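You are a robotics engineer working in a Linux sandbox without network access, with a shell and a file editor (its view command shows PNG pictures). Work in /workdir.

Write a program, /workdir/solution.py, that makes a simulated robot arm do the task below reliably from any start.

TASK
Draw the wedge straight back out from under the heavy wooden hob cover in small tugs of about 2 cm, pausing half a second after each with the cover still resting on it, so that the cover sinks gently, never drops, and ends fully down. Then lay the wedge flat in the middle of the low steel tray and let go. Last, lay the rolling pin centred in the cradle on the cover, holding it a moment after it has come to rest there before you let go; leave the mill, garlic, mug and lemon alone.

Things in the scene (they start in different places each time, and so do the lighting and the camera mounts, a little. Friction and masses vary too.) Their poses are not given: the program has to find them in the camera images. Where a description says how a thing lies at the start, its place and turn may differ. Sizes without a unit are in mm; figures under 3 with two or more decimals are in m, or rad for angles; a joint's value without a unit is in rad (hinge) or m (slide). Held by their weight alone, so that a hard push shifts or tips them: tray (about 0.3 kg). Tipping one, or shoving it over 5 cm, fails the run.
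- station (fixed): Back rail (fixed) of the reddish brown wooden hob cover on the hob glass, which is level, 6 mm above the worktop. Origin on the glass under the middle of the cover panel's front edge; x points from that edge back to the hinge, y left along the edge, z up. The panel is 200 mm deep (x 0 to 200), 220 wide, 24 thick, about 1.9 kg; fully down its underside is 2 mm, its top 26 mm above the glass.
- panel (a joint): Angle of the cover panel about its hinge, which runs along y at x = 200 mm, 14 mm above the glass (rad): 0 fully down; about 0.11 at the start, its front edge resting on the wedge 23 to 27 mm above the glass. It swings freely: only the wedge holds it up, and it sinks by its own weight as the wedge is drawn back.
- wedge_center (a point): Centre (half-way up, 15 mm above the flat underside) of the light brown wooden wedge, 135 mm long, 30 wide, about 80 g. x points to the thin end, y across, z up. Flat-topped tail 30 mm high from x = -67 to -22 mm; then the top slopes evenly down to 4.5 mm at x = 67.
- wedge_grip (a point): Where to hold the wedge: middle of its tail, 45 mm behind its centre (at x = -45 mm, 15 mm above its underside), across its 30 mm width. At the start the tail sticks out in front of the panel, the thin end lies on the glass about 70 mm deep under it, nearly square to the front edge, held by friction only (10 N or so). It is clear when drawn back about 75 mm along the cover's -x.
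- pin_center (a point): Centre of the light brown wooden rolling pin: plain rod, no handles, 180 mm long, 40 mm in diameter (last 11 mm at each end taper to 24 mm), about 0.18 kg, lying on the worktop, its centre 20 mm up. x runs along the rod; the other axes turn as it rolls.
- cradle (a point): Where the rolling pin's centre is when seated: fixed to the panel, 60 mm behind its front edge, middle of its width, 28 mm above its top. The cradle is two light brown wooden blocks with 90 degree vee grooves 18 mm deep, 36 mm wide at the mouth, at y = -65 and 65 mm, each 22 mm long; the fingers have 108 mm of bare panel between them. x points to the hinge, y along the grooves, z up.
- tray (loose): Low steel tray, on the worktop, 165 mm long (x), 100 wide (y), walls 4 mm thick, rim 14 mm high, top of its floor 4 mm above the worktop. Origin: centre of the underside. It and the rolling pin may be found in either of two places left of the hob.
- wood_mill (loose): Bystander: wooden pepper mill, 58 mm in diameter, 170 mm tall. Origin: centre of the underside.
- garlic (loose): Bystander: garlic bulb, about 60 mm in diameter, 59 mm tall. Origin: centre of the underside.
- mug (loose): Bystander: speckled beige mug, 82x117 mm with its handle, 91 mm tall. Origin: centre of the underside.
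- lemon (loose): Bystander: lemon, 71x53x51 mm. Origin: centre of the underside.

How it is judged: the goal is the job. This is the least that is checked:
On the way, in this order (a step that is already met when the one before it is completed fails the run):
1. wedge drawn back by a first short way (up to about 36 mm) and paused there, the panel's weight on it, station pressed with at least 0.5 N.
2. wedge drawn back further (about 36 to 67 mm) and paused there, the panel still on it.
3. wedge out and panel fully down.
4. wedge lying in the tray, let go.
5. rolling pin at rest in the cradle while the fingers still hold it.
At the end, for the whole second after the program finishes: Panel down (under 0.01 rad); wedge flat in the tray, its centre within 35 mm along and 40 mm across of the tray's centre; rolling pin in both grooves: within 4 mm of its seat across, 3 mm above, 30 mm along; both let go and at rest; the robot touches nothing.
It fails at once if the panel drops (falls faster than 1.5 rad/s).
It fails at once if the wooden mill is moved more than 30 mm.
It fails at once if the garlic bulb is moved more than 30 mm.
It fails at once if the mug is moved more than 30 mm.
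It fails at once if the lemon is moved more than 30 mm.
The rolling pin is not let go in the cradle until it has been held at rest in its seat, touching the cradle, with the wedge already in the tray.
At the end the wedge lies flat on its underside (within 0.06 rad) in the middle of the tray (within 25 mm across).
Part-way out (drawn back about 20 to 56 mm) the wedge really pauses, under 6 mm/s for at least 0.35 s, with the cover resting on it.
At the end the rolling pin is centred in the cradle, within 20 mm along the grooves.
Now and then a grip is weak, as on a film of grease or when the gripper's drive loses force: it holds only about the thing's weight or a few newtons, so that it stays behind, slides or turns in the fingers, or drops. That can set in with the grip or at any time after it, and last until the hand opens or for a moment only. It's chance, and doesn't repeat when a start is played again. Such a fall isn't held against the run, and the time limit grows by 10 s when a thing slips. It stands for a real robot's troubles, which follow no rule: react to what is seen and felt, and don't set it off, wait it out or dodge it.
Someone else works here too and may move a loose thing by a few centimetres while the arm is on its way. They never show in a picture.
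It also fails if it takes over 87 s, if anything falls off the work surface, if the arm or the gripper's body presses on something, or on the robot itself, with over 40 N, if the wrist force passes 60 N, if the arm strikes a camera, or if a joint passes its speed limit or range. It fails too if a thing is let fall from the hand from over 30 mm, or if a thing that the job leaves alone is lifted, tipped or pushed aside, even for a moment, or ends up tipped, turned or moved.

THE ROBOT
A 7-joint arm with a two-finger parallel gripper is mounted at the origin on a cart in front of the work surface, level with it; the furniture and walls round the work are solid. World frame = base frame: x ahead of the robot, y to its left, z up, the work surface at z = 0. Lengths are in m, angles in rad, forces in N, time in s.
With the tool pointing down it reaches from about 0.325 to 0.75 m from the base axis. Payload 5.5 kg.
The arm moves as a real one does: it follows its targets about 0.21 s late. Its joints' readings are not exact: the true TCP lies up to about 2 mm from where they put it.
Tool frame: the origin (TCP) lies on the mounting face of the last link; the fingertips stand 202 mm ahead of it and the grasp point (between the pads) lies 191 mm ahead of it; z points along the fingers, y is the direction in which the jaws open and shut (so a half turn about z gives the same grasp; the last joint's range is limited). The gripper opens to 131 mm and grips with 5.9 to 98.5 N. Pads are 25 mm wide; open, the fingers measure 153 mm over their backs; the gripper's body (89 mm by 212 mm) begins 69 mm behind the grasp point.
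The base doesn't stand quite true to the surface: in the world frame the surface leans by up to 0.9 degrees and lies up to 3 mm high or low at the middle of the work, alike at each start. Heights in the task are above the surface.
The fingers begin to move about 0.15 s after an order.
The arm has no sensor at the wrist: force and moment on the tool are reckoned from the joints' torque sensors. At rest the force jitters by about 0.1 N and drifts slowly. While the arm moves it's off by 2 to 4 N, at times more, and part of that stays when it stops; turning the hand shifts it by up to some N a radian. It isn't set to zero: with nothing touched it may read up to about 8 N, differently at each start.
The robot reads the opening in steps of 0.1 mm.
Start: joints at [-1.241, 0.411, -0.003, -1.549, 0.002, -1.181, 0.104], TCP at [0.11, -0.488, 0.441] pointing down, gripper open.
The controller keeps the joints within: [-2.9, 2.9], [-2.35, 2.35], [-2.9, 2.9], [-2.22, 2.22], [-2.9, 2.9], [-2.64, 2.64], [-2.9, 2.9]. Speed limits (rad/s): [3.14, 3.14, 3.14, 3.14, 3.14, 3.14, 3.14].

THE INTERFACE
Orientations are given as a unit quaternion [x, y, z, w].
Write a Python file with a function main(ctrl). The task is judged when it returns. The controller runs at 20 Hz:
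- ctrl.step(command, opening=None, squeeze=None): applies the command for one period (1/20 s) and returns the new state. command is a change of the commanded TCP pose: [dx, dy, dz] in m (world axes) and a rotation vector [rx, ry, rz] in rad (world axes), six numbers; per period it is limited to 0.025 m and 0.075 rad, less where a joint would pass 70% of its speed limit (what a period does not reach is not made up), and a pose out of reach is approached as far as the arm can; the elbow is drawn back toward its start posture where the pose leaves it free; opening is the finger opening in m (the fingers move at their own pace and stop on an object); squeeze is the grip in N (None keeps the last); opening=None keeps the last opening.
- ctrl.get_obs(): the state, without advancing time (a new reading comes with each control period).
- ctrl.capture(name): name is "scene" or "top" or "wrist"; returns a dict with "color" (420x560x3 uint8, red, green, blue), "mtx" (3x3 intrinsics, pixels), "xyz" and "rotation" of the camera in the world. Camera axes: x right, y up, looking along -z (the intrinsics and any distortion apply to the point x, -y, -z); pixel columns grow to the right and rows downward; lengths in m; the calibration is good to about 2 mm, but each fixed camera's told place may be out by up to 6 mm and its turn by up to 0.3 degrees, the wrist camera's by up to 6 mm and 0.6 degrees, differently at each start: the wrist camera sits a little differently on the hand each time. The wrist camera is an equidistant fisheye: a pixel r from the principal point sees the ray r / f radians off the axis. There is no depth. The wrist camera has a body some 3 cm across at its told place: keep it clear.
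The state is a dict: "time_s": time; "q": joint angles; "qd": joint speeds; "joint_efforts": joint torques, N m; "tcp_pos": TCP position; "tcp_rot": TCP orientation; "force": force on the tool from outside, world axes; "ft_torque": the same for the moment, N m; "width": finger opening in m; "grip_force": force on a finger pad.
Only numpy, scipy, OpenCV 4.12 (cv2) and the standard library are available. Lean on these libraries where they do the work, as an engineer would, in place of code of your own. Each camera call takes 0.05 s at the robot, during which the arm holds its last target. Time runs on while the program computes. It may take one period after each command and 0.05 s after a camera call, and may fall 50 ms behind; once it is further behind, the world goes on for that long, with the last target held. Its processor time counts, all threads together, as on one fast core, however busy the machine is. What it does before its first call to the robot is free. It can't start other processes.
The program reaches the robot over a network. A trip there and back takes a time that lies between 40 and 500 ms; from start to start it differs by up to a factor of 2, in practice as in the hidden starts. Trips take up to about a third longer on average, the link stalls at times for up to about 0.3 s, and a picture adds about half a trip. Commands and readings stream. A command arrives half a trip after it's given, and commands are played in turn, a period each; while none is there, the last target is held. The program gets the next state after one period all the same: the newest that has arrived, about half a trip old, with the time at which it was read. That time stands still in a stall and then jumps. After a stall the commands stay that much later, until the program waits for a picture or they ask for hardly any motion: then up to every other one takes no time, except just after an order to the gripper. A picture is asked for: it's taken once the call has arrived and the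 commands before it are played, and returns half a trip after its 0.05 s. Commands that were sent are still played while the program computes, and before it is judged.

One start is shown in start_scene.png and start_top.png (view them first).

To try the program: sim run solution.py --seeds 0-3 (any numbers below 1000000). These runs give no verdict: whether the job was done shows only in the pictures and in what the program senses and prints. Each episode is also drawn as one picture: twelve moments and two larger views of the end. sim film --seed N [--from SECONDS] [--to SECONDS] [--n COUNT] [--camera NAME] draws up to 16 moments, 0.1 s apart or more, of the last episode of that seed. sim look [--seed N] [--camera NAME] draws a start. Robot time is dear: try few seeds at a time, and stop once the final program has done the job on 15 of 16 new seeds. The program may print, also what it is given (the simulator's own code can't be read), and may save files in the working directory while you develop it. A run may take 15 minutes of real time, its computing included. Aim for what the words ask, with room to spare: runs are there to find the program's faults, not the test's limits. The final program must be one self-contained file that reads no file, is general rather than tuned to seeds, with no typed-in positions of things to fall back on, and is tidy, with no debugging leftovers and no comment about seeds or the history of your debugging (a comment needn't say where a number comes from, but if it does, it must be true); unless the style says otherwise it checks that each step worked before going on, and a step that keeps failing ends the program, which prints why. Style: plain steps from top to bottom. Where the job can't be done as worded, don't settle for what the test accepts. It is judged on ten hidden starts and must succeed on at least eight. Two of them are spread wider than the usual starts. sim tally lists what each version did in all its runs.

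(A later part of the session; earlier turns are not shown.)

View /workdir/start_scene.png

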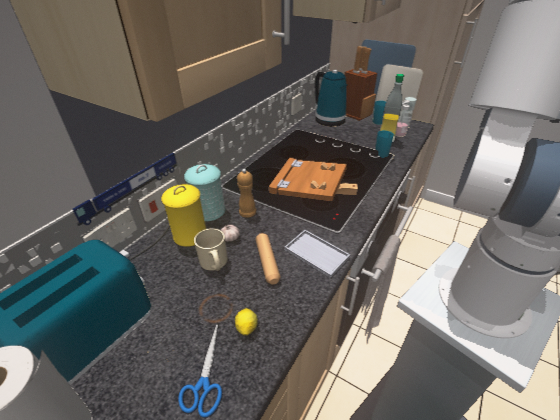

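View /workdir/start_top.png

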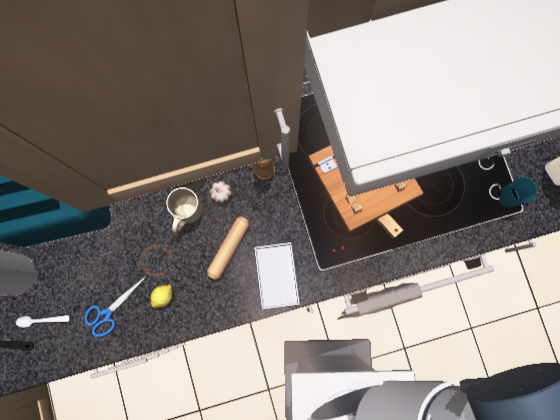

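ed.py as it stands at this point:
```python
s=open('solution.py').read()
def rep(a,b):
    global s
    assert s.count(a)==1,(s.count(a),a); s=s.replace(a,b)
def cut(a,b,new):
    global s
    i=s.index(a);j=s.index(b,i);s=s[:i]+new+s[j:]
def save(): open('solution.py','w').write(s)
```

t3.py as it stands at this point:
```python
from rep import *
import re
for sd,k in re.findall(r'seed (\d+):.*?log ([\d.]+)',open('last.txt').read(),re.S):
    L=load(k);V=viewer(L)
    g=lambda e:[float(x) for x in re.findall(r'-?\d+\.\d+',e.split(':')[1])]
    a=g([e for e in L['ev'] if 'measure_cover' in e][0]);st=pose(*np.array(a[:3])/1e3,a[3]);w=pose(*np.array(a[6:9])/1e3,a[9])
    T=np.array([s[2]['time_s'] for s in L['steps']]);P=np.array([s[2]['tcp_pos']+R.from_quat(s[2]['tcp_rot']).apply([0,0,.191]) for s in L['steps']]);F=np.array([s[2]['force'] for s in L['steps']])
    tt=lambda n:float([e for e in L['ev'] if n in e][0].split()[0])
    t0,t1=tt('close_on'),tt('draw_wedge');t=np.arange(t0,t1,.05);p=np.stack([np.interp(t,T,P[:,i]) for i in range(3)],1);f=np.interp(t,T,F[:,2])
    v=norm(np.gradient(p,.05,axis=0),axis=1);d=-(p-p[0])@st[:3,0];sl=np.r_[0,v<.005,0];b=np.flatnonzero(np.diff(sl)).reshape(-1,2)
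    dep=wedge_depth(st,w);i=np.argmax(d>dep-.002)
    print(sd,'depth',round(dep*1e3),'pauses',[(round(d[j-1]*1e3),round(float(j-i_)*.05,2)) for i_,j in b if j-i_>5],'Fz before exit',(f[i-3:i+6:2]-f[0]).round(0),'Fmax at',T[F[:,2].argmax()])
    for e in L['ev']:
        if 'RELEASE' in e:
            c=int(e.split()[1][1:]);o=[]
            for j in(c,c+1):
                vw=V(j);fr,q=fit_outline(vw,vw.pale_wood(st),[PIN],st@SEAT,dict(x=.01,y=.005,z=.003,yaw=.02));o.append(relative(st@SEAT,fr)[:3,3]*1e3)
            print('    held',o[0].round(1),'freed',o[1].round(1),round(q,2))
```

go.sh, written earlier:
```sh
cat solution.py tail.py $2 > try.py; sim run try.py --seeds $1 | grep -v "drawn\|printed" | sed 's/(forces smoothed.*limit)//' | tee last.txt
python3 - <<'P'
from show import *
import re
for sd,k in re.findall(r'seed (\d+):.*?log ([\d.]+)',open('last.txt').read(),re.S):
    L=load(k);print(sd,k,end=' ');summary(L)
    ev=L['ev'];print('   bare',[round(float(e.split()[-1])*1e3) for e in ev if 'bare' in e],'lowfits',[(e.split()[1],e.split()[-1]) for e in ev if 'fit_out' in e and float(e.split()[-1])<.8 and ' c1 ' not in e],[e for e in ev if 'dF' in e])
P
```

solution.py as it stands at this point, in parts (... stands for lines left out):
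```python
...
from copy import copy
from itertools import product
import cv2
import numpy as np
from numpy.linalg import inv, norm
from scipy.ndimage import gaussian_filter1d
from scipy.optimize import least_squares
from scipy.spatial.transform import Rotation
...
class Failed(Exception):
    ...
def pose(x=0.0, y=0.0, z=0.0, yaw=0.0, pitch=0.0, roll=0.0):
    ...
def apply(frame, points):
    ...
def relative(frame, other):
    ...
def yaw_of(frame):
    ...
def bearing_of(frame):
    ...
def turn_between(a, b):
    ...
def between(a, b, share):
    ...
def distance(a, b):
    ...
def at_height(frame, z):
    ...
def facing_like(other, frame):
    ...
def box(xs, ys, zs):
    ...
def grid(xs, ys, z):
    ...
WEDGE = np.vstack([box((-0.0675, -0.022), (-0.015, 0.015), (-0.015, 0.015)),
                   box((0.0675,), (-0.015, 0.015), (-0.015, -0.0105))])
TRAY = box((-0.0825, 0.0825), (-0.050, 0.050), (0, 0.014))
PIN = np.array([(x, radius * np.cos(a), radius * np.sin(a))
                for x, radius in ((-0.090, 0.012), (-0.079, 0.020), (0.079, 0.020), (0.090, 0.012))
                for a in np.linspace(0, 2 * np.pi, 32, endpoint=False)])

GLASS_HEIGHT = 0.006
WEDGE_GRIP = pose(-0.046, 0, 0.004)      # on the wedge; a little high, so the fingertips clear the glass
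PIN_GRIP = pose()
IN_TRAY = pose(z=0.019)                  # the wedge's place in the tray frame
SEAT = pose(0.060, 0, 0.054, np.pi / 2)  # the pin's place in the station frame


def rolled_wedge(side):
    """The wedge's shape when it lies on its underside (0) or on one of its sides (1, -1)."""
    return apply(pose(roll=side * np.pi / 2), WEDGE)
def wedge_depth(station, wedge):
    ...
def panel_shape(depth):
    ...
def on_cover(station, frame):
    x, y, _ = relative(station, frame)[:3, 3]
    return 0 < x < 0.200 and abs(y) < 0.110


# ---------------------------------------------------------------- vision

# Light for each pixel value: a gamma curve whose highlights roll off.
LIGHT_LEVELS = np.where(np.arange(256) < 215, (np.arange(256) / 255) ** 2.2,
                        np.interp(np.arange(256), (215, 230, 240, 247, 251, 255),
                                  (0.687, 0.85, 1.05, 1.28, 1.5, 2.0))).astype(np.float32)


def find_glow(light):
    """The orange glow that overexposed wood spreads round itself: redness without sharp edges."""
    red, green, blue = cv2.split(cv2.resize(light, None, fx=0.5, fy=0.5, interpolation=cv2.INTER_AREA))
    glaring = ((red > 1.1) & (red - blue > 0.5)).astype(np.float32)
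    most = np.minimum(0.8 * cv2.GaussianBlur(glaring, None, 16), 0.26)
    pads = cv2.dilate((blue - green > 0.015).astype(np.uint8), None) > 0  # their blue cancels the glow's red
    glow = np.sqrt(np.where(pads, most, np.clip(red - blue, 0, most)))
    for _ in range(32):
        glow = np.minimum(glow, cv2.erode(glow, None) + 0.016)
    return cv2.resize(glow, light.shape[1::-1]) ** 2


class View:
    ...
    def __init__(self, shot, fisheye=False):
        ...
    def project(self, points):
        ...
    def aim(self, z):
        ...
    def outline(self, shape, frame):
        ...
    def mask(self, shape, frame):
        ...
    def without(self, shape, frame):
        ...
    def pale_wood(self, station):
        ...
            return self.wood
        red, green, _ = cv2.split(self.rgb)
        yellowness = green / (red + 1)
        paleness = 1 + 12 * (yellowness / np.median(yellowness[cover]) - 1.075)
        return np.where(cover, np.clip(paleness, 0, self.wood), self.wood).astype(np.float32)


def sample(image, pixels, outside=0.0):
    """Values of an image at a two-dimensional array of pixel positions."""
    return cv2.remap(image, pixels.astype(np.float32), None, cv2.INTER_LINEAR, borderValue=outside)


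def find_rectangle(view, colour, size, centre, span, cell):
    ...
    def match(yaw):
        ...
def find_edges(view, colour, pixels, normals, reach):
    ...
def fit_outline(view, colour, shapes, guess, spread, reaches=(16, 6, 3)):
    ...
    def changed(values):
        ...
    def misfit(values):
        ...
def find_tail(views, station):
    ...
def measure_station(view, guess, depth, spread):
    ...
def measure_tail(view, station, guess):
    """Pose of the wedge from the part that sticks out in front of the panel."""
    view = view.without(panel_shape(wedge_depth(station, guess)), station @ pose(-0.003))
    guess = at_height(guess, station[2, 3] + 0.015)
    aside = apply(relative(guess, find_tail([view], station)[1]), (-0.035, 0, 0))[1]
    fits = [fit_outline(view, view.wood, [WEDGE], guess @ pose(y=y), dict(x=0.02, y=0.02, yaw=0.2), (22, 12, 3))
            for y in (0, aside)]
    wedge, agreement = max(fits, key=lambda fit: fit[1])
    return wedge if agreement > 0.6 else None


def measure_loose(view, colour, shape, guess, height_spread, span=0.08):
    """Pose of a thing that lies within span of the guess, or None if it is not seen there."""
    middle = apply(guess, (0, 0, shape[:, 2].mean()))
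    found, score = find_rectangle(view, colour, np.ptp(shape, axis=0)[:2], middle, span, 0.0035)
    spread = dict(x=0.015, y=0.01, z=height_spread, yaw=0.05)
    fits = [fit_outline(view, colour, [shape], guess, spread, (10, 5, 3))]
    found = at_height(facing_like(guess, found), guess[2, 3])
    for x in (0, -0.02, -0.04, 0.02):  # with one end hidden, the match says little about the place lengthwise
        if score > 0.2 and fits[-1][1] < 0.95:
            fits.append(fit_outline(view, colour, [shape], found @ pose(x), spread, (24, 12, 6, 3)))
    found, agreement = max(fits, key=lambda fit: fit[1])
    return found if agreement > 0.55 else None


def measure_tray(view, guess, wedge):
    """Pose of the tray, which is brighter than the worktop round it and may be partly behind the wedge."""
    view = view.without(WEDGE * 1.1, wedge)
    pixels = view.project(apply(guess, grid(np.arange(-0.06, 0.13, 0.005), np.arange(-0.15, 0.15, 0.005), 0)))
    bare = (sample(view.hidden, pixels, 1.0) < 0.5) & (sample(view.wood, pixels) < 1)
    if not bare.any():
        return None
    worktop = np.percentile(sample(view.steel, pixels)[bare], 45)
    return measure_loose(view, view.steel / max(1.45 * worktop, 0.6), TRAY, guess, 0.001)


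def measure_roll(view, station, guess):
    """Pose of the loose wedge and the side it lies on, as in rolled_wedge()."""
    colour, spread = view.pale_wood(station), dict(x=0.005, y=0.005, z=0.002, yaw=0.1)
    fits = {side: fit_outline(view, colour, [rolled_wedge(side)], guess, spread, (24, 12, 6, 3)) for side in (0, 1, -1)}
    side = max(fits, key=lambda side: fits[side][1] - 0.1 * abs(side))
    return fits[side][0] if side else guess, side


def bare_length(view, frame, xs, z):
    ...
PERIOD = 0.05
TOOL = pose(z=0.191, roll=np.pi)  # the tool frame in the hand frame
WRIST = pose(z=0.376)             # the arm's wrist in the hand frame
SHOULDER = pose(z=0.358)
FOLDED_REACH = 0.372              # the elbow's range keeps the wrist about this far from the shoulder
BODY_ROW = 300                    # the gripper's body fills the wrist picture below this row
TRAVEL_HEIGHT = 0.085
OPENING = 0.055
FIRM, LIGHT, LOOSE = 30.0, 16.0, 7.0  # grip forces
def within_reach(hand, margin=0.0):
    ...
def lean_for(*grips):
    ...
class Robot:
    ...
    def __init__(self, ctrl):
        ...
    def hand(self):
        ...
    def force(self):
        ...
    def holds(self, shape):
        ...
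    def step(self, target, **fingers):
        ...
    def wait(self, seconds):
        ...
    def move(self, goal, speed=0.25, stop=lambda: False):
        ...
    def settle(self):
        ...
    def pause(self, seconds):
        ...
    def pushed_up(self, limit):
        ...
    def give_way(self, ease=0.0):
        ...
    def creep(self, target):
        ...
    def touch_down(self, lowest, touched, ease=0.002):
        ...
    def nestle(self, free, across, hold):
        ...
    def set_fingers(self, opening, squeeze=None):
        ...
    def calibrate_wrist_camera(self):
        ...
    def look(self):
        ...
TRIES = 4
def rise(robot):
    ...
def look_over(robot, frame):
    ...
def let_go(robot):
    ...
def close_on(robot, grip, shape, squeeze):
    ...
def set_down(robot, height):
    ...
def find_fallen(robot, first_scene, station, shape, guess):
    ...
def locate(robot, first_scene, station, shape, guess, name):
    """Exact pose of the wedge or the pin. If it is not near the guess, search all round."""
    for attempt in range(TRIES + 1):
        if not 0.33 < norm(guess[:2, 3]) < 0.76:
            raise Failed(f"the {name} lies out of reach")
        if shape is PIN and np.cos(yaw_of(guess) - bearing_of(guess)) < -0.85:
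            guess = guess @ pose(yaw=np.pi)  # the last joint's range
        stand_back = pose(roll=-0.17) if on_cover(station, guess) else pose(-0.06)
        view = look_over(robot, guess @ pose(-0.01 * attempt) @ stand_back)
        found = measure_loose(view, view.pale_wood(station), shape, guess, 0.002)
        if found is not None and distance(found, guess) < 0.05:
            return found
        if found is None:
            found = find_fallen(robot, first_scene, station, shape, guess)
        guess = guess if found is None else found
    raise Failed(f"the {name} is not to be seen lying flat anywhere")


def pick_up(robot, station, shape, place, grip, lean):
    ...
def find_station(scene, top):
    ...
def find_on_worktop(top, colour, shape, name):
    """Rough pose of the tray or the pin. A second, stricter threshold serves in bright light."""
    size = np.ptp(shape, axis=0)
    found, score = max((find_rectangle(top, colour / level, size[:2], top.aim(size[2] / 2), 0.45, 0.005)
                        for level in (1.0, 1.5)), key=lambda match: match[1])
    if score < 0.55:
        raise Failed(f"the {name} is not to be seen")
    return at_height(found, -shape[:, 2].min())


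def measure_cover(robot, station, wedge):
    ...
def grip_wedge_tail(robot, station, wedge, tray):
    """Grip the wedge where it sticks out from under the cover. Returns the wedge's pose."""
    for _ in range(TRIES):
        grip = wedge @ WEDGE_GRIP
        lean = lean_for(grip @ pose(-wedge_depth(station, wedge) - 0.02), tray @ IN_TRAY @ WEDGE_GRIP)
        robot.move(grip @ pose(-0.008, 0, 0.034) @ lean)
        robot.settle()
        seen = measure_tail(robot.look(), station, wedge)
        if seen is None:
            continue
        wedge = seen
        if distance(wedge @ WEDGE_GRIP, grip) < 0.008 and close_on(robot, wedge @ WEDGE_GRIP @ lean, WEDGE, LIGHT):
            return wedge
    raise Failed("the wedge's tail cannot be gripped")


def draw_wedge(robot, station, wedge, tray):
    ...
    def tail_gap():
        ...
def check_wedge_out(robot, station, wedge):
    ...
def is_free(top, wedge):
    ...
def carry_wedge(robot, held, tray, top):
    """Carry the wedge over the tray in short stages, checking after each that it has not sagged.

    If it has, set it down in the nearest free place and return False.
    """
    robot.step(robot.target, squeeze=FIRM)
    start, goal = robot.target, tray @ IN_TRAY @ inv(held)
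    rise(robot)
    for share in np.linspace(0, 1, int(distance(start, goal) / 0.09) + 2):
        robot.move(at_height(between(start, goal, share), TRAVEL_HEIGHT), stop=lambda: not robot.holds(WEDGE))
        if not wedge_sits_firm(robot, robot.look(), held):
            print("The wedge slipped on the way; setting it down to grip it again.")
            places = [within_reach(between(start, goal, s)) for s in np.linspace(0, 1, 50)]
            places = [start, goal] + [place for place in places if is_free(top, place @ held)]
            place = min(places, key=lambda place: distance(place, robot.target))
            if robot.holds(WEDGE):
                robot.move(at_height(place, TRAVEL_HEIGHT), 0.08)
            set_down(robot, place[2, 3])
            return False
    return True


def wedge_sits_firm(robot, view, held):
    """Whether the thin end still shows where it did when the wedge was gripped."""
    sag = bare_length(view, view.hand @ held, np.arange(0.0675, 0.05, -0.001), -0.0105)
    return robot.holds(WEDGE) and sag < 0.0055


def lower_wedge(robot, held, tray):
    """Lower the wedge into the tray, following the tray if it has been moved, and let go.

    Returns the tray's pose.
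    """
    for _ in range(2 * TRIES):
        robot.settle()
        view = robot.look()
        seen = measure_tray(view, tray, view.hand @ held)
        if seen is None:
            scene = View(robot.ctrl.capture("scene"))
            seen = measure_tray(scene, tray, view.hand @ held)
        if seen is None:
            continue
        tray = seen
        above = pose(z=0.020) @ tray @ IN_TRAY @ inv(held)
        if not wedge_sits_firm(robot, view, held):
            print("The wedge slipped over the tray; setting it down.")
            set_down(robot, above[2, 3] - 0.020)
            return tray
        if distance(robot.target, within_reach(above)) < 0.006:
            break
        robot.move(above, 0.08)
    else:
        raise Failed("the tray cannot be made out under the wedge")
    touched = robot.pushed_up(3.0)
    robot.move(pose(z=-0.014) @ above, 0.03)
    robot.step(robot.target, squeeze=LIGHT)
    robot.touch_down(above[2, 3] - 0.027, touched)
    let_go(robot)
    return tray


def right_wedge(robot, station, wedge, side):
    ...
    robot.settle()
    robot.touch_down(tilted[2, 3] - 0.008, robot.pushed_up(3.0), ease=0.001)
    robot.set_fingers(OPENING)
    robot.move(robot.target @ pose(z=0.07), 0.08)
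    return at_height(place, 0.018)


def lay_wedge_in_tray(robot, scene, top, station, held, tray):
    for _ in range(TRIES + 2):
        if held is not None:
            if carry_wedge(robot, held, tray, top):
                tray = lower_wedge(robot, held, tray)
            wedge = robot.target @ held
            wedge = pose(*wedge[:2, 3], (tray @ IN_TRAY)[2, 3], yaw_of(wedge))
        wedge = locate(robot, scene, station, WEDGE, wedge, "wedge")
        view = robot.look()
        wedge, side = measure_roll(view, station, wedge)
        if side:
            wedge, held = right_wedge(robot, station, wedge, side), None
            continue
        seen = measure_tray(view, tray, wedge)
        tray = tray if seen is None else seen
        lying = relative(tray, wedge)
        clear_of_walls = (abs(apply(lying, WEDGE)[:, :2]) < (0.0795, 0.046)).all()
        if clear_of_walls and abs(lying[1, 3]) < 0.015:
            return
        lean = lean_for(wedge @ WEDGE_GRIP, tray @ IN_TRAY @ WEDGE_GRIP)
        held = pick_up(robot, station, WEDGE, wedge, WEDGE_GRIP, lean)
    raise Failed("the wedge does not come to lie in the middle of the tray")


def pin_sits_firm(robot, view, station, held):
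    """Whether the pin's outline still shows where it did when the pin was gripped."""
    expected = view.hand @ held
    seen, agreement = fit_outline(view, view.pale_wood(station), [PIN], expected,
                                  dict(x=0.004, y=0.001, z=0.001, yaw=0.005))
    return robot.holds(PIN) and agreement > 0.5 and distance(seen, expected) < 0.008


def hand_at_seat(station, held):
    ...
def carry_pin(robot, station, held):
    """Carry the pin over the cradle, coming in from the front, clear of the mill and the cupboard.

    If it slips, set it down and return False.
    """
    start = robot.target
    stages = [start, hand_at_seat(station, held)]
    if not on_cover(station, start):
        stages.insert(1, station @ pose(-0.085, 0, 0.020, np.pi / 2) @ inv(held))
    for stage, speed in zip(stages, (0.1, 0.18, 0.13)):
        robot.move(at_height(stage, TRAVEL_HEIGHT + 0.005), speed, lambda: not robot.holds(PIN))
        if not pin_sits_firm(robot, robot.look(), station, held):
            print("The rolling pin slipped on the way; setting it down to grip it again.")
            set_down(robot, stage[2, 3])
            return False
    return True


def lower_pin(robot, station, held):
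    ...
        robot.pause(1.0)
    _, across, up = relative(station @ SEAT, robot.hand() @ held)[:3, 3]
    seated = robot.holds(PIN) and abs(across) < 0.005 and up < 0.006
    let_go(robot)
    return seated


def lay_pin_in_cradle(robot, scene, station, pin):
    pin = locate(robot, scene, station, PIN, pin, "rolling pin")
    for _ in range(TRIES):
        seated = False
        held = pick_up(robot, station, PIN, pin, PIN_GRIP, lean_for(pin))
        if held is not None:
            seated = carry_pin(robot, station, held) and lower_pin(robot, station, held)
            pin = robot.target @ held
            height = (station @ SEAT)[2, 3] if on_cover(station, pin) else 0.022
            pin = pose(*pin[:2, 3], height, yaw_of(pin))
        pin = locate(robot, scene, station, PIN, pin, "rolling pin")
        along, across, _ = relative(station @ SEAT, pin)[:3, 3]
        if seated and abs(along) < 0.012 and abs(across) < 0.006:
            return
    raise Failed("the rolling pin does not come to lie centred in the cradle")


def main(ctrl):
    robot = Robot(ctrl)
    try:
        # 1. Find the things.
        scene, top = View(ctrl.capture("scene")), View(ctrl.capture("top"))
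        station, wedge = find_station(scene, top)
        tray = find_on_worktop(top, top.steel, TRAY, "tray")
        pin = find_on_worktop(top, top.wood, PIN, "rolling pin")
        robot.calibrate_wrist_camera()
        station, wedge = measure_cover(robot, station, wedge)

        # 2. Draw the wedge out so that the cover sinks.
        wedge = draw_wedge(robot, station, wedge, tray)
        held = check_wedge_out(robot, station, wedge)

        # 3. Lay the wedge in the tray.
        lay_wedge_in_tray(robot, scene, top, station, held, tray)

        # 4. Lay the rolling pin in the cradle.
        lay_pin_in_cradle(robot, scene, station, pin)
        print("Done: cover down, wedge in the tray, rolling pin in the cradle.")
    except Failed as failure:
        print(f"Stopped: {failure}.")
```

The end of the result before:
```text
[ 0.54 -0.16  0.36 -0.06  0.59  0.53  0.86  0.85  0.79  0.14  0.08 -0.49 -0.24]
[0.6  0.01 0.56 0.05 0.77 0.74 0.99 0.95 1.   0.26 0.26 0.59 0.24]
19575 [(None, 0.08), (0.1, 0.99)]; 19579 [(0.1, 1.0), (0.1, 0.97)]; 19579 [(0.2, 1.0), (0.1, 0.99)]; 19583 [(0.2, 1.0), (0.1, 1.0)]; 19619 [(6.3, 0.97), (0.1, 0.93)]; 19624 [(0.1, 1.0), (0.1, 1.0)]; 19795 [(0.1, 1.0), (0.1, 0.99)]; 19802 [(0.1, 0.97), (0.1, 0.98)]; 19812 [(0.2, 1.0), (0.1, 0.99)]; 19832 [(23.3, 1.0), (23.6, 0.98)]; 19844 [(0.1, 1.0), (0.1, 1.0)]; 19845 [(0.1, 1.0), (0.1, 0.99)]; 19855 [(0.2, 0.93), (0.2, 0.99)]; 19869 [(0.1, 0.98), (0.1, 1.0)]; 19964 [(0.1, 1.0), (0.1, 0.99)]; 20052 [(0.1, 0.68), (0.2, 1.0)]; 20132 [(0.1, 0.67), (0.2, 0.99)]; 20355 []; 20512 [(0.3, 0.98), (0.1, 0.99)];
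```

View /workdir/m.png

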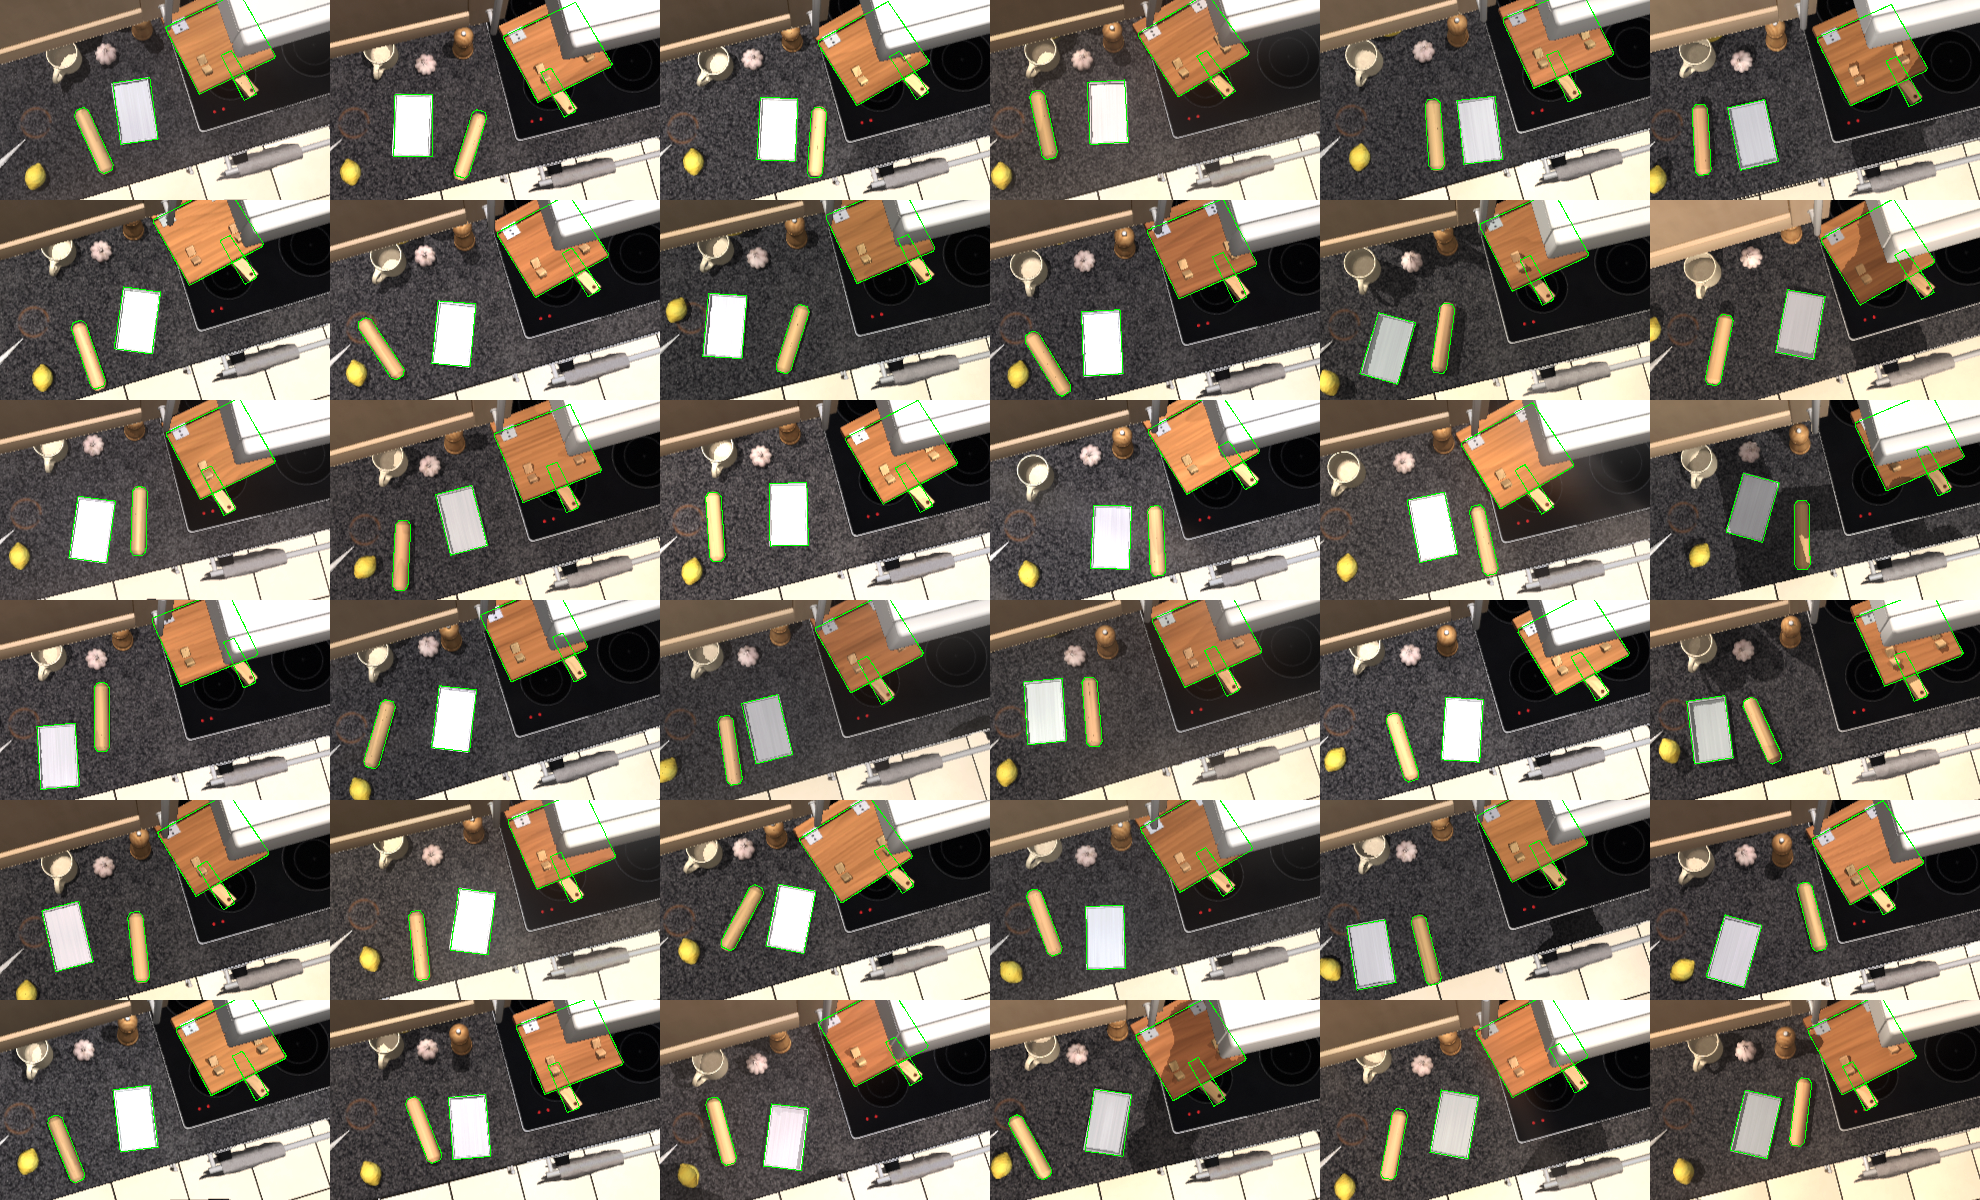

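```bash
cd /workdir; python3 - <<'E'
from ed import *
cut("def measure_tray","def measure_roll",'''def measure_tray(view, guess, wedge):
    """Pose of the tray, which may be partly behind the wedge, or None if it is not seen."""
    view, fits = view.without(WEDGE * 1.1, wedge), []
    for level in THRESHOLDS:
        fits.append(measure_loose(view, view.steel / level, TRAY, guess, 0.001))
        if fits[-1][1] > 0.85:
            break
    tray, agreement = best_of(fits)
    return tray if agreement > 0.55 else None


''')
rep('''def measure_loose(view, colour, shape, guess, height_spread, span=0.08):
    """Pose of a thing that lies within span of the guess, or None if it is not seen there."""''','''def measure_loose(view, colour, shape, guess, height_spread):
    """Pose of a thing that lies within 8 cm of the guess, and how well its outline agrees."""''')
rep("middle, span, 0.0035","middle, 0.08, 0.0035")
rep('''    found, agreement = max(fits, key=lambda fit: fit[1])
    return found if agreement > 0.55 else None''','''    return best_of(fits)''')
rep("wedge, agreement = max(fits, key=lambda fit: fit[1])","wedge, agreement = best_of(fits)")
rep('''def sample(''','''def best_of(fits):
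    """Of several (pose, score) pairs, the one with the highest score."""
    return max(fits, key=lambda fit: fit[1])


def sample(''')
rep('''.astype(np.float32)


def find_glow''','''.astype(np.float32)
THRESHOLDS = (1.0, 1.45, 0.72)  # for a colour map in ordinary light, bright light and shade


def find_glow''')
cut("    \"\"\"Rough pose of the tray or the pin.","    if score < 0.55",'''    """Rough pose of the tray or the pin."""
    size = np.ptp(shape, axis=0)
    found, score = best_of(find_rectangle(top, colour / level, size[:2], top.aim(size[2] / 2), 0.45, 0.005)
                           for level in THRESHOLDS)
''')
cut("        found = measure_loose(view, view.pale","    raise Failed(f\"the {name} is not to be seen lying",'''        found, agreement = measure_loose(view, view.pale_wood(station), shape, guess, 0.002)
        if agreement < 0.55:
            found = find_fallen(robot, first_scene, station, shape, guess)
        elif distance(found, guess) < 0.05:
            return found
        guess = guess if found is None else found
''')
rep("PIN_GRIP = pose()\n","")
rep('''def pin_sits_firm(''','''def pin_grip(pin, tray):
    """Where to hold the pin: at its centre, or higher if a fingertip would land on the tray's rim."""
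    fingertips = apply(relative(tray, pin), box((-0.013, 0.013), (-0.039, 0.039), (0,)))
    over_tray = (abs(fingertips[:, :2]) < TRAY.max(axis=0)[:2]).all(axis=1).any()
    return pose(z=0.007 if over_tray else 0.0)


def pin_sits_firm(''')
rep("pin, PIN_GRIP, lean","pin, pin_grip(pin, tray), lean")
rep('''def lay_pin_in_cradle(robot, scene, station, pin):
''','''def lay_pin_in_cradle(robot, scene, station, pin, tray):
    """Fetch the pin and seat it, until it has been held in its seat and is seen to lie centred there."""
''')
rep("lay_pin_in_cradle(robot, scene, station, pin)\n","lay_pin_in_cradle(robot, scene, station, pin, tray)\n")
rep("        lay_wedge_in_tray(robot, scene","        tray = lay_wedge_in_tray(robot, scene")
rep('''< 0.015:
            return
''','''< 0.015:
            return tray
''')
rep('''held, tray):
    for _ in range(TRIES + 2):''','''held, tray):
    """Bring the wedge to the tray until it is seen to lie flat in the middle. Returns the tray's pose."""
    wedge = robot.target @ held
    for _ in range(TRIES + 2):''')
rep('''            return wedge
    raise Failed("the wedge's tail''','''            return wedge
    raise Failed("the wedge's tail''')
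rep('''        lean = lean_for(wedge @ WEDGE_GRIP, tray''','''        print("The wedge does not lie in the middle of the tray; picking it up again.")
        lean = lean_for(wedge @ WEDGE_GRIP, tray''')
rep("setting it down to grip it again.\")\n            places","setting it down.\")\n            places")
save()
E
python3 t2.py; echo; bash go.sh 116-119; python3 t3.py; sed -n '/^# -* handling/,$p' solution.py
```

```text
[ 0.54 -0.16  0.36 -0.06  0.59  0.53  0.87  0.85  0.79  0.14  0.08 -0.49 -0.24]
[0.6  0.01 0.56 0.05 0.77 0.74 0.98 0.95 1.   0.26 0.26 0.59 0.24]
19575 [(0.1, 0.97), (0.1, 0.99)]; 19579 [(0.2, 0.99), (0.1, 0.97)]; 19579 [(0.2, 1.0), (0.2, 1.0)]; 19583 [(0.2, 1.0), (0.1, 1.0)]; 19619 [(6.3, 0.97), (0.1, 0.94)]; 19624 [(0.2, 1.0), (0.1, 1.0)]; 19795 [(0.1, 1.0), (0.2, 0.99)]; 19802 [(0.1, 0.97), (0.1, 0.99)]; 19812 [(0.2, 1.0), (0.1, 0.99)]; 19832 [(23.3, 1.0), (23.6, 0.98)]; 19844 [(0.1, 1.0), (0.1, 1.0)]; 19845 [(0.1, 1.0), (0.1, 0.99)]; 19855 [(0.2, 0.93), (0.2, 0.99)]; 19869 [(0.2, 0.99), (0.1, 1.0)]; 19964 [(0.1, 1.0), (0.1, 0.99)]; 20052 [(0.1, 0.68), (0.2, 1.0)]; 20132 [(0.1, 0.67), (0.2, 0.99)]; 20355 []; 20512 [(0.9, 0.97), (0.1, 1.0)]; 
seed 116: ran (48.09 s, 1.25 s of it while the program computed)
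  peaks : {'wrist_N': 17.63, 'joint_speed': 0.39}
    46.5 Done: cover down, wedge in the tray, rolling pin in the cradle.
    log 20821.402
seed 117: ran (51.34 s, 0.81 s of it while the program computed)
  peaks : {'wrist_N': 15.36, 'joint_speed': 0.46}; upsets: ['tray was moved 29 mm at 19.8 s']
    49.7 Done: cover down, wedge in the tray, rolling pin in the cradle.
    log 20810.762
seed 118: ran (53.39 s, 1.17 s of it while the program computed)
  peaks : {'wrist_N': 19.33, 'joint_speed': 0.47}; upsets: ['tray was moved 15 mm at 22.3 s']
    51.8 Done: cover down, wedge in the tray, rolling pin in the cradle.
    log 20820.228
seed 119: ran (51.23 s, 1.14 s of it while the program computed)
  peaks : {'wrist_N': 32.71, 'joint_speed': 0.53}; upsets: ['tray was moved 27 mm at 20.8 s']
    49.6 Done: cover down, wedge in the tray, rolling pin in the cradle.
    log 20830.713
4 run
116 20821.402 clear 0.069 at 38.35 qmin [-1.24  0.2  -0.45 -2.16 -0.05 -1.18 -2.33] qmax [ 1.07  0.74  0.31 -1.38  0.42 -0.25  0.37]
   bare [1, 1, 1, 1, 1, 0, 0, 2, 2, 2, 2, 2, 2] lowfits [('c20', '0.669'), ('c20', '0.669'), ('c29', '0.547')] ['45.02 dF [ 1.7936 -0.6251  7.4896]']
117 20810.762 clear 0.089 at 27.8083 qmin [-1.24  0.29 -0.48 -2.13 -0.13 -1.18 -2.31] qmax [ 1.18  0.9   0.41 -1.22  0.37 -0.18  1.28]
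   bare [1, 2, 2, 2, 1, 0, 0, 0, 1, 1, 2, 2, 2, 2, 2] lowfits [('c19', '0.000'), ('c22', '0.669'), ('c22', '0.675'), ('c31', '0.587')] ['48.26 dF [ 2.172  -0.1264  6.2791]']
118 20820.228 clear 0.058 at 39.05 qmin [-1.24  0.24 -0.49 -2.09 -0.07 -1.18 -2.1 ] qmax [ 1.48  0.86  0.51 -1.27  0.38 -0.34  1.16]
   bare [1, 1, 0, 1, 1, 0, 0, 0, 1, 1, 0, 1, 1, 1, 1] lowfits [('c19', '0.752'), ('c19', '0.609'), ('c22', '0.669'), ('c22', '0.675')] ['50.53 dF [1.6204 1.0561 7.2088]']
119 20830.713 clear 0.064 at 38.675 qmin [-1.24  0.24 -0.5  -2.11 -0.24 -1.18 -2.1 ] qmax [ 1.33  0.94  0.59 -1.27  0.35 -0.3   1.47]
   bare [0, 0, 0, 0, 0, 0, 0, 0, 0, 1, 1, 1, 1] lowfits [('c17', '0.319'), ('c17', '0.482'), ('c20', '0.675'), ('c20', '0.688'), ('c29', '0.632')] ['48.35 dF [0.2403 0.0856 6.2923]']
116 depth 72 pauses [(0, 0.4), (23, 1.4), (44, 1.1), (65, 1.85), (85, 0.45)] Fz before exit [-1. -0. -1. -0.  1.] Fmax at 16.2167
    held [-0.9  0.9  0.7] freed [-0.9  0.8  0.6] 0.89
117 depth 73 pauses [(0, 0.4), (23, 1.1), (44, 1.15), (66, 1.25), (86, 0.45)] Fz before exit [-2. -1.  1.  1.  1.] Fmax at 26.7583
    held [-0.4  0.4  0.5] freed [-0.3  0.2  0.4] 0.91
118 depth 72 pauses [(0, 0.7), (23, 1.2), (44, 1.3), (65, 1.9), (84, 0.45)] Fz before exit [-0.  0.  0.  7. 11.] Fmax at 17.0333
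    held [ 0.2 -1.2 -1.2] freed [-1.1  0.5  2.3] 0.81
119 depth 74 pauses [(0, 0.4), (23, 1.1), (45, 1.05), (66, 0.65), (66, 1.35), (82, 0.5)] Fz before exit [13. 17. 23. 25. 27.] Fmax at 16.775
    held [-0.9  0.7  2.4] freed [-0.9  0.4  2.3] 0.86
# ---------------------------------------------------------------- handling

TRIES = 4


def rise(robot):
    if robot.target[2, 3] < TRAVEL_HEIGHT - 0.003:
        robot.move(at_height(robot.target, TRAVEL_HEIGHT), 0.1)


def look_over(robot, frame):
    """Bring the empty hand over a place and take a wrist picture."""
    above = at_height(frame, max(TRAVEL_HEIGHT + 0.01, frame[2, 3] + 0.05))
    robot.move(above @ lean_for(above))
    robot.settle()
    return robot.look()


def let_go(robot):
    """Open the fingers and lift them clear of what they held."""
    robot.set_fingers(OPENING)
    robot.move(pose(z=0.045) @ robot.target, 0.1)


def close_on(robot, grip, shape, squeeze):
    """Sink onto a grip and close the fingers. On a knock or a miss, back off and return False."""
    if robot.move(grip, 0.045, robot.pushed_up(8.0)):
        robot.settle()
        robot.set_fingers(0.0, squeeze)
        robot.wait(0.1)
        if robot.holds(shape):
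            return True
    print("The grip missed; looking again.")
    robot.give_way()
    let_go(robot)
    return False


def set_down(robot, height):
    """Lower a thing that has turned in the fingers until it lies level, and let go.

    height is about where the hand will then be.
    """
    robot.step(robot.target, squeeze=LOOSE)
    robot.settle()
    touched = robot.pushed_up(6.0)
    if robot.state["width"] > 0.010:
        robot.move(at_height(robot.target, height + 0.010), 0.03, touched)
        robot.touch_down(height - 0.006, touched)
    let_go(robot)


def find_fallen(robot, first_scene, station, shape, guess):
    """Rough pose of a wooden thing that lies where the scene camera saw no such wood at first, or None."""
    scene, size = View(robot.ctrl.capture("scene")), np.ptp(shape, axis=0)
    new_wood = scene.pale_wood(station) * (first_scene.pale_wood(station) < 1)
    found, score = find_rectangle(scene, new_wood, size[:2], np.r_[guess[:2, 3], size[2] / 2], 0.35, 0.005)
    if on_cover(station, found):
        centre = np.r_[found[:2, 3], station[2, 3] + 0.026 + size[2] / 2]
        found, score = find_rectangle(scene, new_wood, size[:2], centre, 0.1, 0.005)
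    return facing_like(guess, found) if score > 0.4 else None


def locate(robot, first_scene, station, shape, guess, name):
    """Exact pose of the wedge or the pin. If it is not near the guess, search all round."""
    for attempt in range(TRIES + 1):
        if not 0.33 < norm(guess[:2, 3]) < 0.76:
            raise Failed(f"the {name} lies out of reach")
        if shape is PIN and np.cos(yaw_of(guess) - bearing_of(guess)) < -0.85:
            guess = guess @ pose(yaw=np.pi)  # the last joint's range
        stand_back = pose(roll=-0.17) if on_cover(station, guess) else pose(-0.06)
        view = look_over(robot, guess @ pose(-0.01 * attempt) @ stand_back)
        found, agreement = measure_loose(view, view.pale_wood(station), shape, guess, 0.002)
        if agreement < 0.55:
            found = find_fallen(robot, first_scene, station, shape, guess)
        elif distance(found, guess) < 0.05:
            return found
        guess = guess if found is None else found
    raise Failed(f"the {name} is not to be seen lying flat anywhere")


def pick_up(robot, station, shape, place, grip, lean):
    """Check from just above that a thing is still in its place, and grip it.

    Returns its pose in the hand, or None if it has moved or the grip missed.
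    """
    robot.move(pose(z=0.045) @ place @ grip @ lean)
    robot.settle()
    view = robot.look()
    seen, agreement = fit_outline(view, view.pale_wood(station), [shape], place, dict(x=0.005, y=0.005, yaw=0.05))
    if agreement < 0.4 or distance(seen, place) > 0.005 or not close_on(robot, seen @ grip @ lean, shape, FIRM):
        return None
    along, _, up = relative(robot.hand() @ inv(lean), seen)[:3, 3]
    return inv(lean) @ pose(along, 0, up)  # the jaws have centred it and turned it square


# ---------------------------------------------------------------- steps

def find_station(scene, top):
    """Rough poses of the station and the wedge: the cover's front is where the wedge sticks out."""
    cover, score = find_rectangle(scene, scene.red_wood, (0.24, 0.25), top.aim(0.035), 0.5, 0.006)
    if score < 0.4:
        raise Failed("the hob cover is not to be seen")
    sides = [at_height(cover @ pose(yaw=quarter * np.pi / 2) @ pose(-0.12), GLASS_HEIGHT) for quarter in range(4)]
    facing_robot = [side for side in sides if side[:2, 0] @ side[:2, 3] > 0]
    station = max(facing_robot, key=lambda side: find_tail((scene, top), side)[0])
    for view in (scene, top):
        station, _ = fit_outline(view, view.wood, [panel_shape(0.07)], station,
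                                 dict(x=0.02, y=0.02, yaw=0.1), (8, 4, 2))
    score, wedge = find_tail((scene, top), station)
    if score < 0.25:
        raise Failed("no wedge is to be seen at the cover's edge")
    return station, wedge


def find_on_worktop(top, colour, shape, name):
    """Rough pose of the tray or the pin."""
    size = np.ptp(shape, axis=0)
    found, score = best_of(find_rectangle(top, colour / level, size[:2], top.aim(size[2] / 2), 0.45, 0.005)
                           for level in THRESHOLDS)
    if score < 0.55:
        raise Failed(f"the {name} is not to be seen")
    return at_height(found, -shape[:, 2].min())


def measure_cover(robot, station, wedge):
    """Exact poses of the station and the wedge from rough ones."""
    robot.step(robot.target, opening=OPENING)
    spread = dict(x=0.01, y=0.01, z=0.003, yaw=0.05)
    for attempt in range(TRIES):
        view = look_over(robot, between(station, wedge, 0.6) @ pose(-0.085 - 0.015 * attempt))
        found, tail = station, wedge
        for _ in range(2):  # each depends on the other: the wedge's depth sets the panel's angle
            found = measure_station(view, found, wedge_depth(found, tail), spread)
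            tail = None if found is None else measure_tail(view, found, tail)
            if tail is None:
                break
        else:
            return found, tail
    raise Failed("the cover and the wedge cannot be made out from close by")


def grip_wedge_tail(robot, station, wedge, tray):
    """Grip the wedge where it sticks out from under the cover. Returns the wedge's pose."""
    for _ in range(TRIES):
        grip = wedge @ WEDGE_GRIP
        lean = lean_for(grip @ pose(-wedge_depth(station, wedge) - 0.02), tray @ IN_TRAY @ WEDGE_GRIP)
        robot.move(grip @ pose(-0.008, 0, 0.034) @ lean)
        robot.settle()
        seen = measure_tail(robot.look(), station, wedge)
        if seen is None:
            continue
        wedge = seen
        if distance(wedge @ WEDGE_GRIP, grip) < 0.008 and close_on(robot, wedge @ WEDGE_GRIP @ lean, WEDGE, LIGHT):
            return wedge
    raise Failed("the wedge's tail cannot be gripped")


def draw_wedge(robot, station, wedge, tray):
    """Draw the wedge out in tugs with pauses. Returns its pose."""
    def tail_gap():
        """How far the tail's end seems to lie ahead of where it was gripped."""
        view = robot.look()
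        return bare_length(view, view.hand @ held, np.arange(-0.0675, -0.035, 0.001), 0.015)

    # The last pause under the cover leaves 9 mm of wedge there; one slow tug then takes it clear.
    depth = wedge_depth(station, wedge)
    stops = [*np.linspace(depth, 0.009, round((depth - 0.009) / 0.021) + 1)[1:], -0.013]
    held = None
    for stop in stops:
        for _ in range(TRIES):
            if held is None:
                wedge = grip_wedge_tail(robot, station, wedge, tray)
                held = relative(robot.hand(), wedge)
                first_gap = tail_gap()
                robot.step(pose(z=0.001) @ robot.target)  # so that the tail does not grind on the glass
            tug = pose(*station[:3, 0] * min(stop - wedge_depth(station, wedge), 0))
            # The wedge can pivot in the light grip. Nodding the hand keeps its thin end pressed on
            # the glass, so that the panel leaves it as low as it can.
            if stop > 0:
                robot.move(tug @ robot.target @ pose(pitch=0.004), 0.025)
            else:
                robot.move(pose(z=-0.001) @ tug @ robot.target @ pose(pitch=0.025), 0.012)
            wedge = tug @ wedge
            robot.pause(0.35)  # the picture makes up the rest of the half second
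            gap = tail_gap()
            if robot.holds(WEDGE) and gap < first_gap + 0.0035:
                break
            print("The wedge slipped in the fingers; gripping it again.")
            wedge, held = pose(*station[:3, 0] * gap) @ wedge, None
            robot.set_fingers(OPENING)
        else:
            raise Failed("the wedge keeps slipping and does not come out")
    return wedge


def check_wedge_out(robot, station, wedge):
    """Make sure that the wedge is clear and the cover has come down. Returns the wedge's pose in the hand."""
    for _ in range(TRIES):
        view = robot.look()
        seen, agreement = fit_outline(view, view.wood, [WEDGE], wedge, dict(x=0.005, y=0.003, yaw=0.02), (12, 6, 3))
        down = measure_station(view, station, 0, dict(x=0.002, y=0.002, z=0.0008, yaw=0.005)) is not None
        if agreement > 0.5 and wedge_depth(station, seen) < -0.002 and down:
            return relative(view.hand, seen)
    raise Failed("the wedge is not clear of the cover, or the cover has not come down")


def is_free(top, wedge):
    """Whether the first picture from above shows room for the wedge and the fingers here."""
    pixels = top.project(apply(wedge, grid(np.arange(-0.075, 0.075, 0.003), np.arange(-0.04, 0.041, 0.003), 0)))
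    return np.mean((sample(top.wood, pixels) > 1) | (sample(top.steel, pixels) > 1.3)) < 0.01


def carry_wedge(robot, held, tray, top):
    """Carry the wedge over the tray in short stages, checking after each that it has not sagged.

    If it has, set it down in the nearest free place and return False.
    """
    robot.step(robot.target, squeeze=FIRM)
    start, goal = robot.target, tray @ IN_TRAY @ inv(held)
    rise(robot)
    for share in np.linspace(0, 1, int(distance(start, goal) / 0.09) + 2):
        robot.move(at_height(between(start, goal, share), TRAVEL_HEIGHT), stop=lambda: not robot.holds(WEDGE))
        if not wedge_sits_firm(robot, robot.look(), held):
            print("The wedge slipped on the way; setting it down.")
            places = [within_reach(between(start, goal, s)) for s in np.linspace(0, 1, 50)]
            places = [start, goal] + [place for place in places if is_free(top, place @ held)]
            place = min(places, key=lambda place: distance(place, robot.target))
            if robot.holds(WEDGE):
                robot.move(at_height(place, TRAVEL_HEIGHT), 0.08)
            set_down(robot, place[2, 3])
            return False
    return True


def wedge_sits_firm(robot, view, held):
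    """Whether the thin end still shows where it did when the wedge was gripped."""
    sag = bare_length(view, view.hand @ held, np.arange(0.0675, 0.05, -0.001), -0.0105)
    return robot.holds(WEDGE) and sag < 0.0055


def lower_wedge(robot, held, tray):
    """Lower the wedge into the tray, following the tray if it has been moved, and let go.

    Returns the tray's pose.
    """
    for _ in range(2 * TRIES):
        robot.settle()
        view = robot.look()
        seen = measure_tray(view, tray, view.hand @ held)
        if seen is None:
            scene = View(robot.ctrl.capture("scene"))
            seen = measure_tray(scene, tray, view.hand @ held)
        if seen is None:
            continue
        tray = seen
        above = pose(z=0.020) @ tray @ IN_TRAY @ inv(held)
        if not wedge_sits_firm(robot, view, held):
            print("The wedge slipped over the tray; setting it down.")
            set_down(robot, above[2, 3] - 0.020)
            return tray
        if distance(robot.target, within_reach(above)) < 0.006:
            break
        robot.move(above, 0.08)
    else:
        raise Failed("the tray cannot be made out under the wedge")
    touched = robot.pushed_up(3.0)
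    robot.move(pose(z=-0.014) @ above, 0.03)
    robot.step(robot.target, squeeze=LIGHT)
    robot.touch_down(above[2, 3] - 0.027, touched)
    let_go(robot)
    return tray


def right_wedge(robot, station, wedge, side):
    """Tip a wedge that has fallen on its side back onto its underside, in front of the cover.

    Returns its rough pose afterwards.
    """
    print("The wedge lies on its side; tipping it back.")
    # Only a shallow grip lets the wedge stand on its edge, past its balance, with the gripper's body clear.
    held = pick_up(robot, station, rolled_wedge(side), wedge, WEDGE_GRIP @ pose(z=0.012), pose())
    if held is None:
        return wedge
    place = station @ pose(-0.083, 0, 0.021, -0.2)
    tilted = place @ pose(roll=-0.82 * side) @ inv(held)
    rise(robot)
    robot.move(at_height(place @ inv(held), TRAVEL_HEIGHT + 0.01))
    robot.move(pose(z=0.04) @ tilted)
    robot.move(pose(z=0.008) @ tilted, 0.05)
    robot.settle()
    robot.touch_down(tilted[2, 3] - 0.008, robot.pushed_up(3.0), ease=0.001)
    robot.set_fingers(OPENING)
    robot.move(robot.target @ pose(z=0.07), 0.08)
    return at_height(place, 0.018)


def lay_wedge_in_tray(robot, scene, top, station, held, tray):
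    """Bring the wedge to the tray until it is seen to lie flat in the middle. Returns the tray's pose."""
    wedge = robot.target @ held
    for _ in range(TRIES + 2):
        if held is not None:
            if carry_wedge(robot, held, tray, top):
                tray = lower_wedge(robot, held, tray)
            wedge = robot.target @ held
            wedge = pose(*wedge[:2, 3], (tray @ IN_TRAY)[2, 3], yaw_of(wedge))
        wedge = locate(robot, scene, station, WEDGE, wedge, "wedge")
        view = robot.look()
        wedge, side = measure_roll(view, station, wedge)
        if side:
            wedge, held = right_wedge(robot, station, wedge, side), None
            continue
        seen = measure_tray(view, tray, wedge)
        tray = tray if seen is None else seen
        lying = relative(tray, wedge)
        clear_of_walls = (abs(apply(lying, WEDGE)[:, :2]) < (0.0795, 0.046)).all()
        if clear_of_walls and abs(lying[1, 3]) < 0.015:
            return tray
        print("The wedge does not lie in the middle of the tray; picking it up again.")
        lean = lean_for(wedge @ WEDGE_GRIP, tray @ IN_TRAY @ WEDGE_GRIP)
        held = pick_up(robot, station, WEDGE, wedge, WEDGE_GRIP, lean)
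    raise Failed("the wedge does not come to lie in the middle of the tray")


def pin_grip(pin, tray):
    """Where to hold the pin: at its centre, or higher if a fingertip would land on the tray's rim."""
    fingertips = apply(relative(tray, pin), box((-0.013, 0.013), (-0.039, 0.039), (0,)))
    over_tray = (abs(fingertips[:, :2]) < TRAY.max(axis=0)[:2]).all(axis=1).any()
    return pose(z=0.007 if over_tray else 0.0)


def pin_sits_firm(robot, view, station, held):
    """Whether the pin's outline still shows where it did when the pin was gripped."""
    expected = view.hand @ held
    seen, agreement = fit_outline(view, view.pale_wood(station), [PIN], expected,
                                  dict(x=0.004, y=0.001, z=0.001, yaw=0.005))
    return robot.holds(PIN) and agreement > 0.5 and distance(seen, expected) < 0.008


def hand_at_seat(station, held):
    """The hand's pose with the pin seated.

    The hand also tilts about the pin toward the robot, away from the cupboard: the more so, the
    less it leans along the pin.
    """
    lean = np.arcsin(held[0, 2])
    return station @ SEAT @ pose(roll=-np.interp(lean, (0.06, 0.26), (0.32, 0.17))) @ inv(held)


def carry_pin(robot, station, held):
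    """Carry the pin over the cradle, coming in from the front, clear of the mill and the cupboard.

    If it slips, set it down and return False.
    """
    start = robot.target
    stages = [start, hand_at_seat(station, held)]
    if not on_cover(station, start):
        stages.insert(1, station @ pose(-0.085, 0, 0.020, np.pi / 2) @ inv(held))
    for stage, speed in zip(stages, (0.1, 0.18, 0.13)):
        robot.move(at_height(stage, TRAVEL_HEIGHT + 0.005), speed, lambda: not robot.holds(PIN))
        if not pin_sits_firm(robot, robot.look(), station, held):
            print("The rolling pin slipped on the way; setting it down to grip it again.")
            set_down(robot, stage[2, 3])
            return False
    return True


def lower_pin(robot, station, held):
    """Lower the pin into the grooves by feel, hold it there, and let go.

    Returns whether it was still held once it had come to rest.
    """
    robot.settle()
    view = robot.look()
    seen = measure_station(view.without(PIN * 1.1, view.hand @ held), station, 0, dict(x=0.002, y=0.002, yaw=0.005))
    station = station if seen is None else seen
    seat = hand_at_seat(station, held)
    robot.move(pose(z=0.010) @ seat, 0.05)
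    robot.step(robot.target, squeeze=LIGHT)
    robot.settle()
    free = robot.force()
    robot.touch_down(seat[2, 3] - 0.005, robot.pushed_up(3.0), ease=0.0)
    if robot.holds(PIN) and not robot.nestle(free, station[:3, 0], 1.0):
        robot.pause(1.0)
    _, across, up = relative(station @ SEAT, robot.hand() @ held)[:3, 3]
    seated = robot.holds(PIN) and abs(across) < 0.005 and up < 0.006
    let_go(robot)
    return seated


def lay_pin_in_cradle(robot, scene, station, pin, tray):
    """Fetch the pin and seat it, until it has been held in its seat and is seen to lie centred there."""
    pin = locate(robot, scene, station, PIN, pin, "rolling pin")
    for _ in range(TRIES):
        seated = False
        held = pick_up(robot, station, PIN, pin, pin_grip(pin, tray), lean_for(pin))
        if held is not None:
            seated = carry_pin(robot, station, held) and lower_pin(robot, station, held)
            pin = robot.target @ held
            height = (station @ SEAT)[2, 3] if on_cover(station, pin) else 0.022
            pin = pose(*pin[:2, 3], height, yaw_of(pin))
        pin = locate(robot, scene, station, PIN, pin, "rolling pin")
        along, across, _ = relative(station @ SEAT, pin)[:3, 3]
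        if seated and abs(along) < 0.012 and abs(across) < 0.006:
            return
    raise Failed("the rolling pin does not come to lie centred in the cradle")


def main(ctrl):
    robot = Robot(ctrl)
    try:
        # 1. Find the things.
        scene, top = View(ctrl.capture("scene")), View(ctrl.capture("top"))
        station, wedge = find_station(scene, top)
        tray = find_on_worktop(top, top.steel, TRAY, "tray")
        pin = find_on_worktop(top, top.wood, PIN, "rolling pin")
        robot.calibrate_wrist_camera()
        station, wedge = measure_cover(robot, station, wedge)

        # 2. Draw the wedge out so that the cover sinks.
        wedge = draw_wedge(robot, station, wedge, tray)
        held = check_wedge_out(robot, station, wedge)

        # 3. Lay the wedge in the tray.
        tray = lay_wedge_in_tray(robot, scene, top, station, held, tray)

        # 4. Lay the rolling pin in the cradle.
        lay_pin_in_cradle(robot, scene, station, pin, tray)
        print("Done: cover down, wedge in the tray, rolling pin in the cradle.")
    except Failed as failure:
        print(f"Stopped: {failure}.")
```

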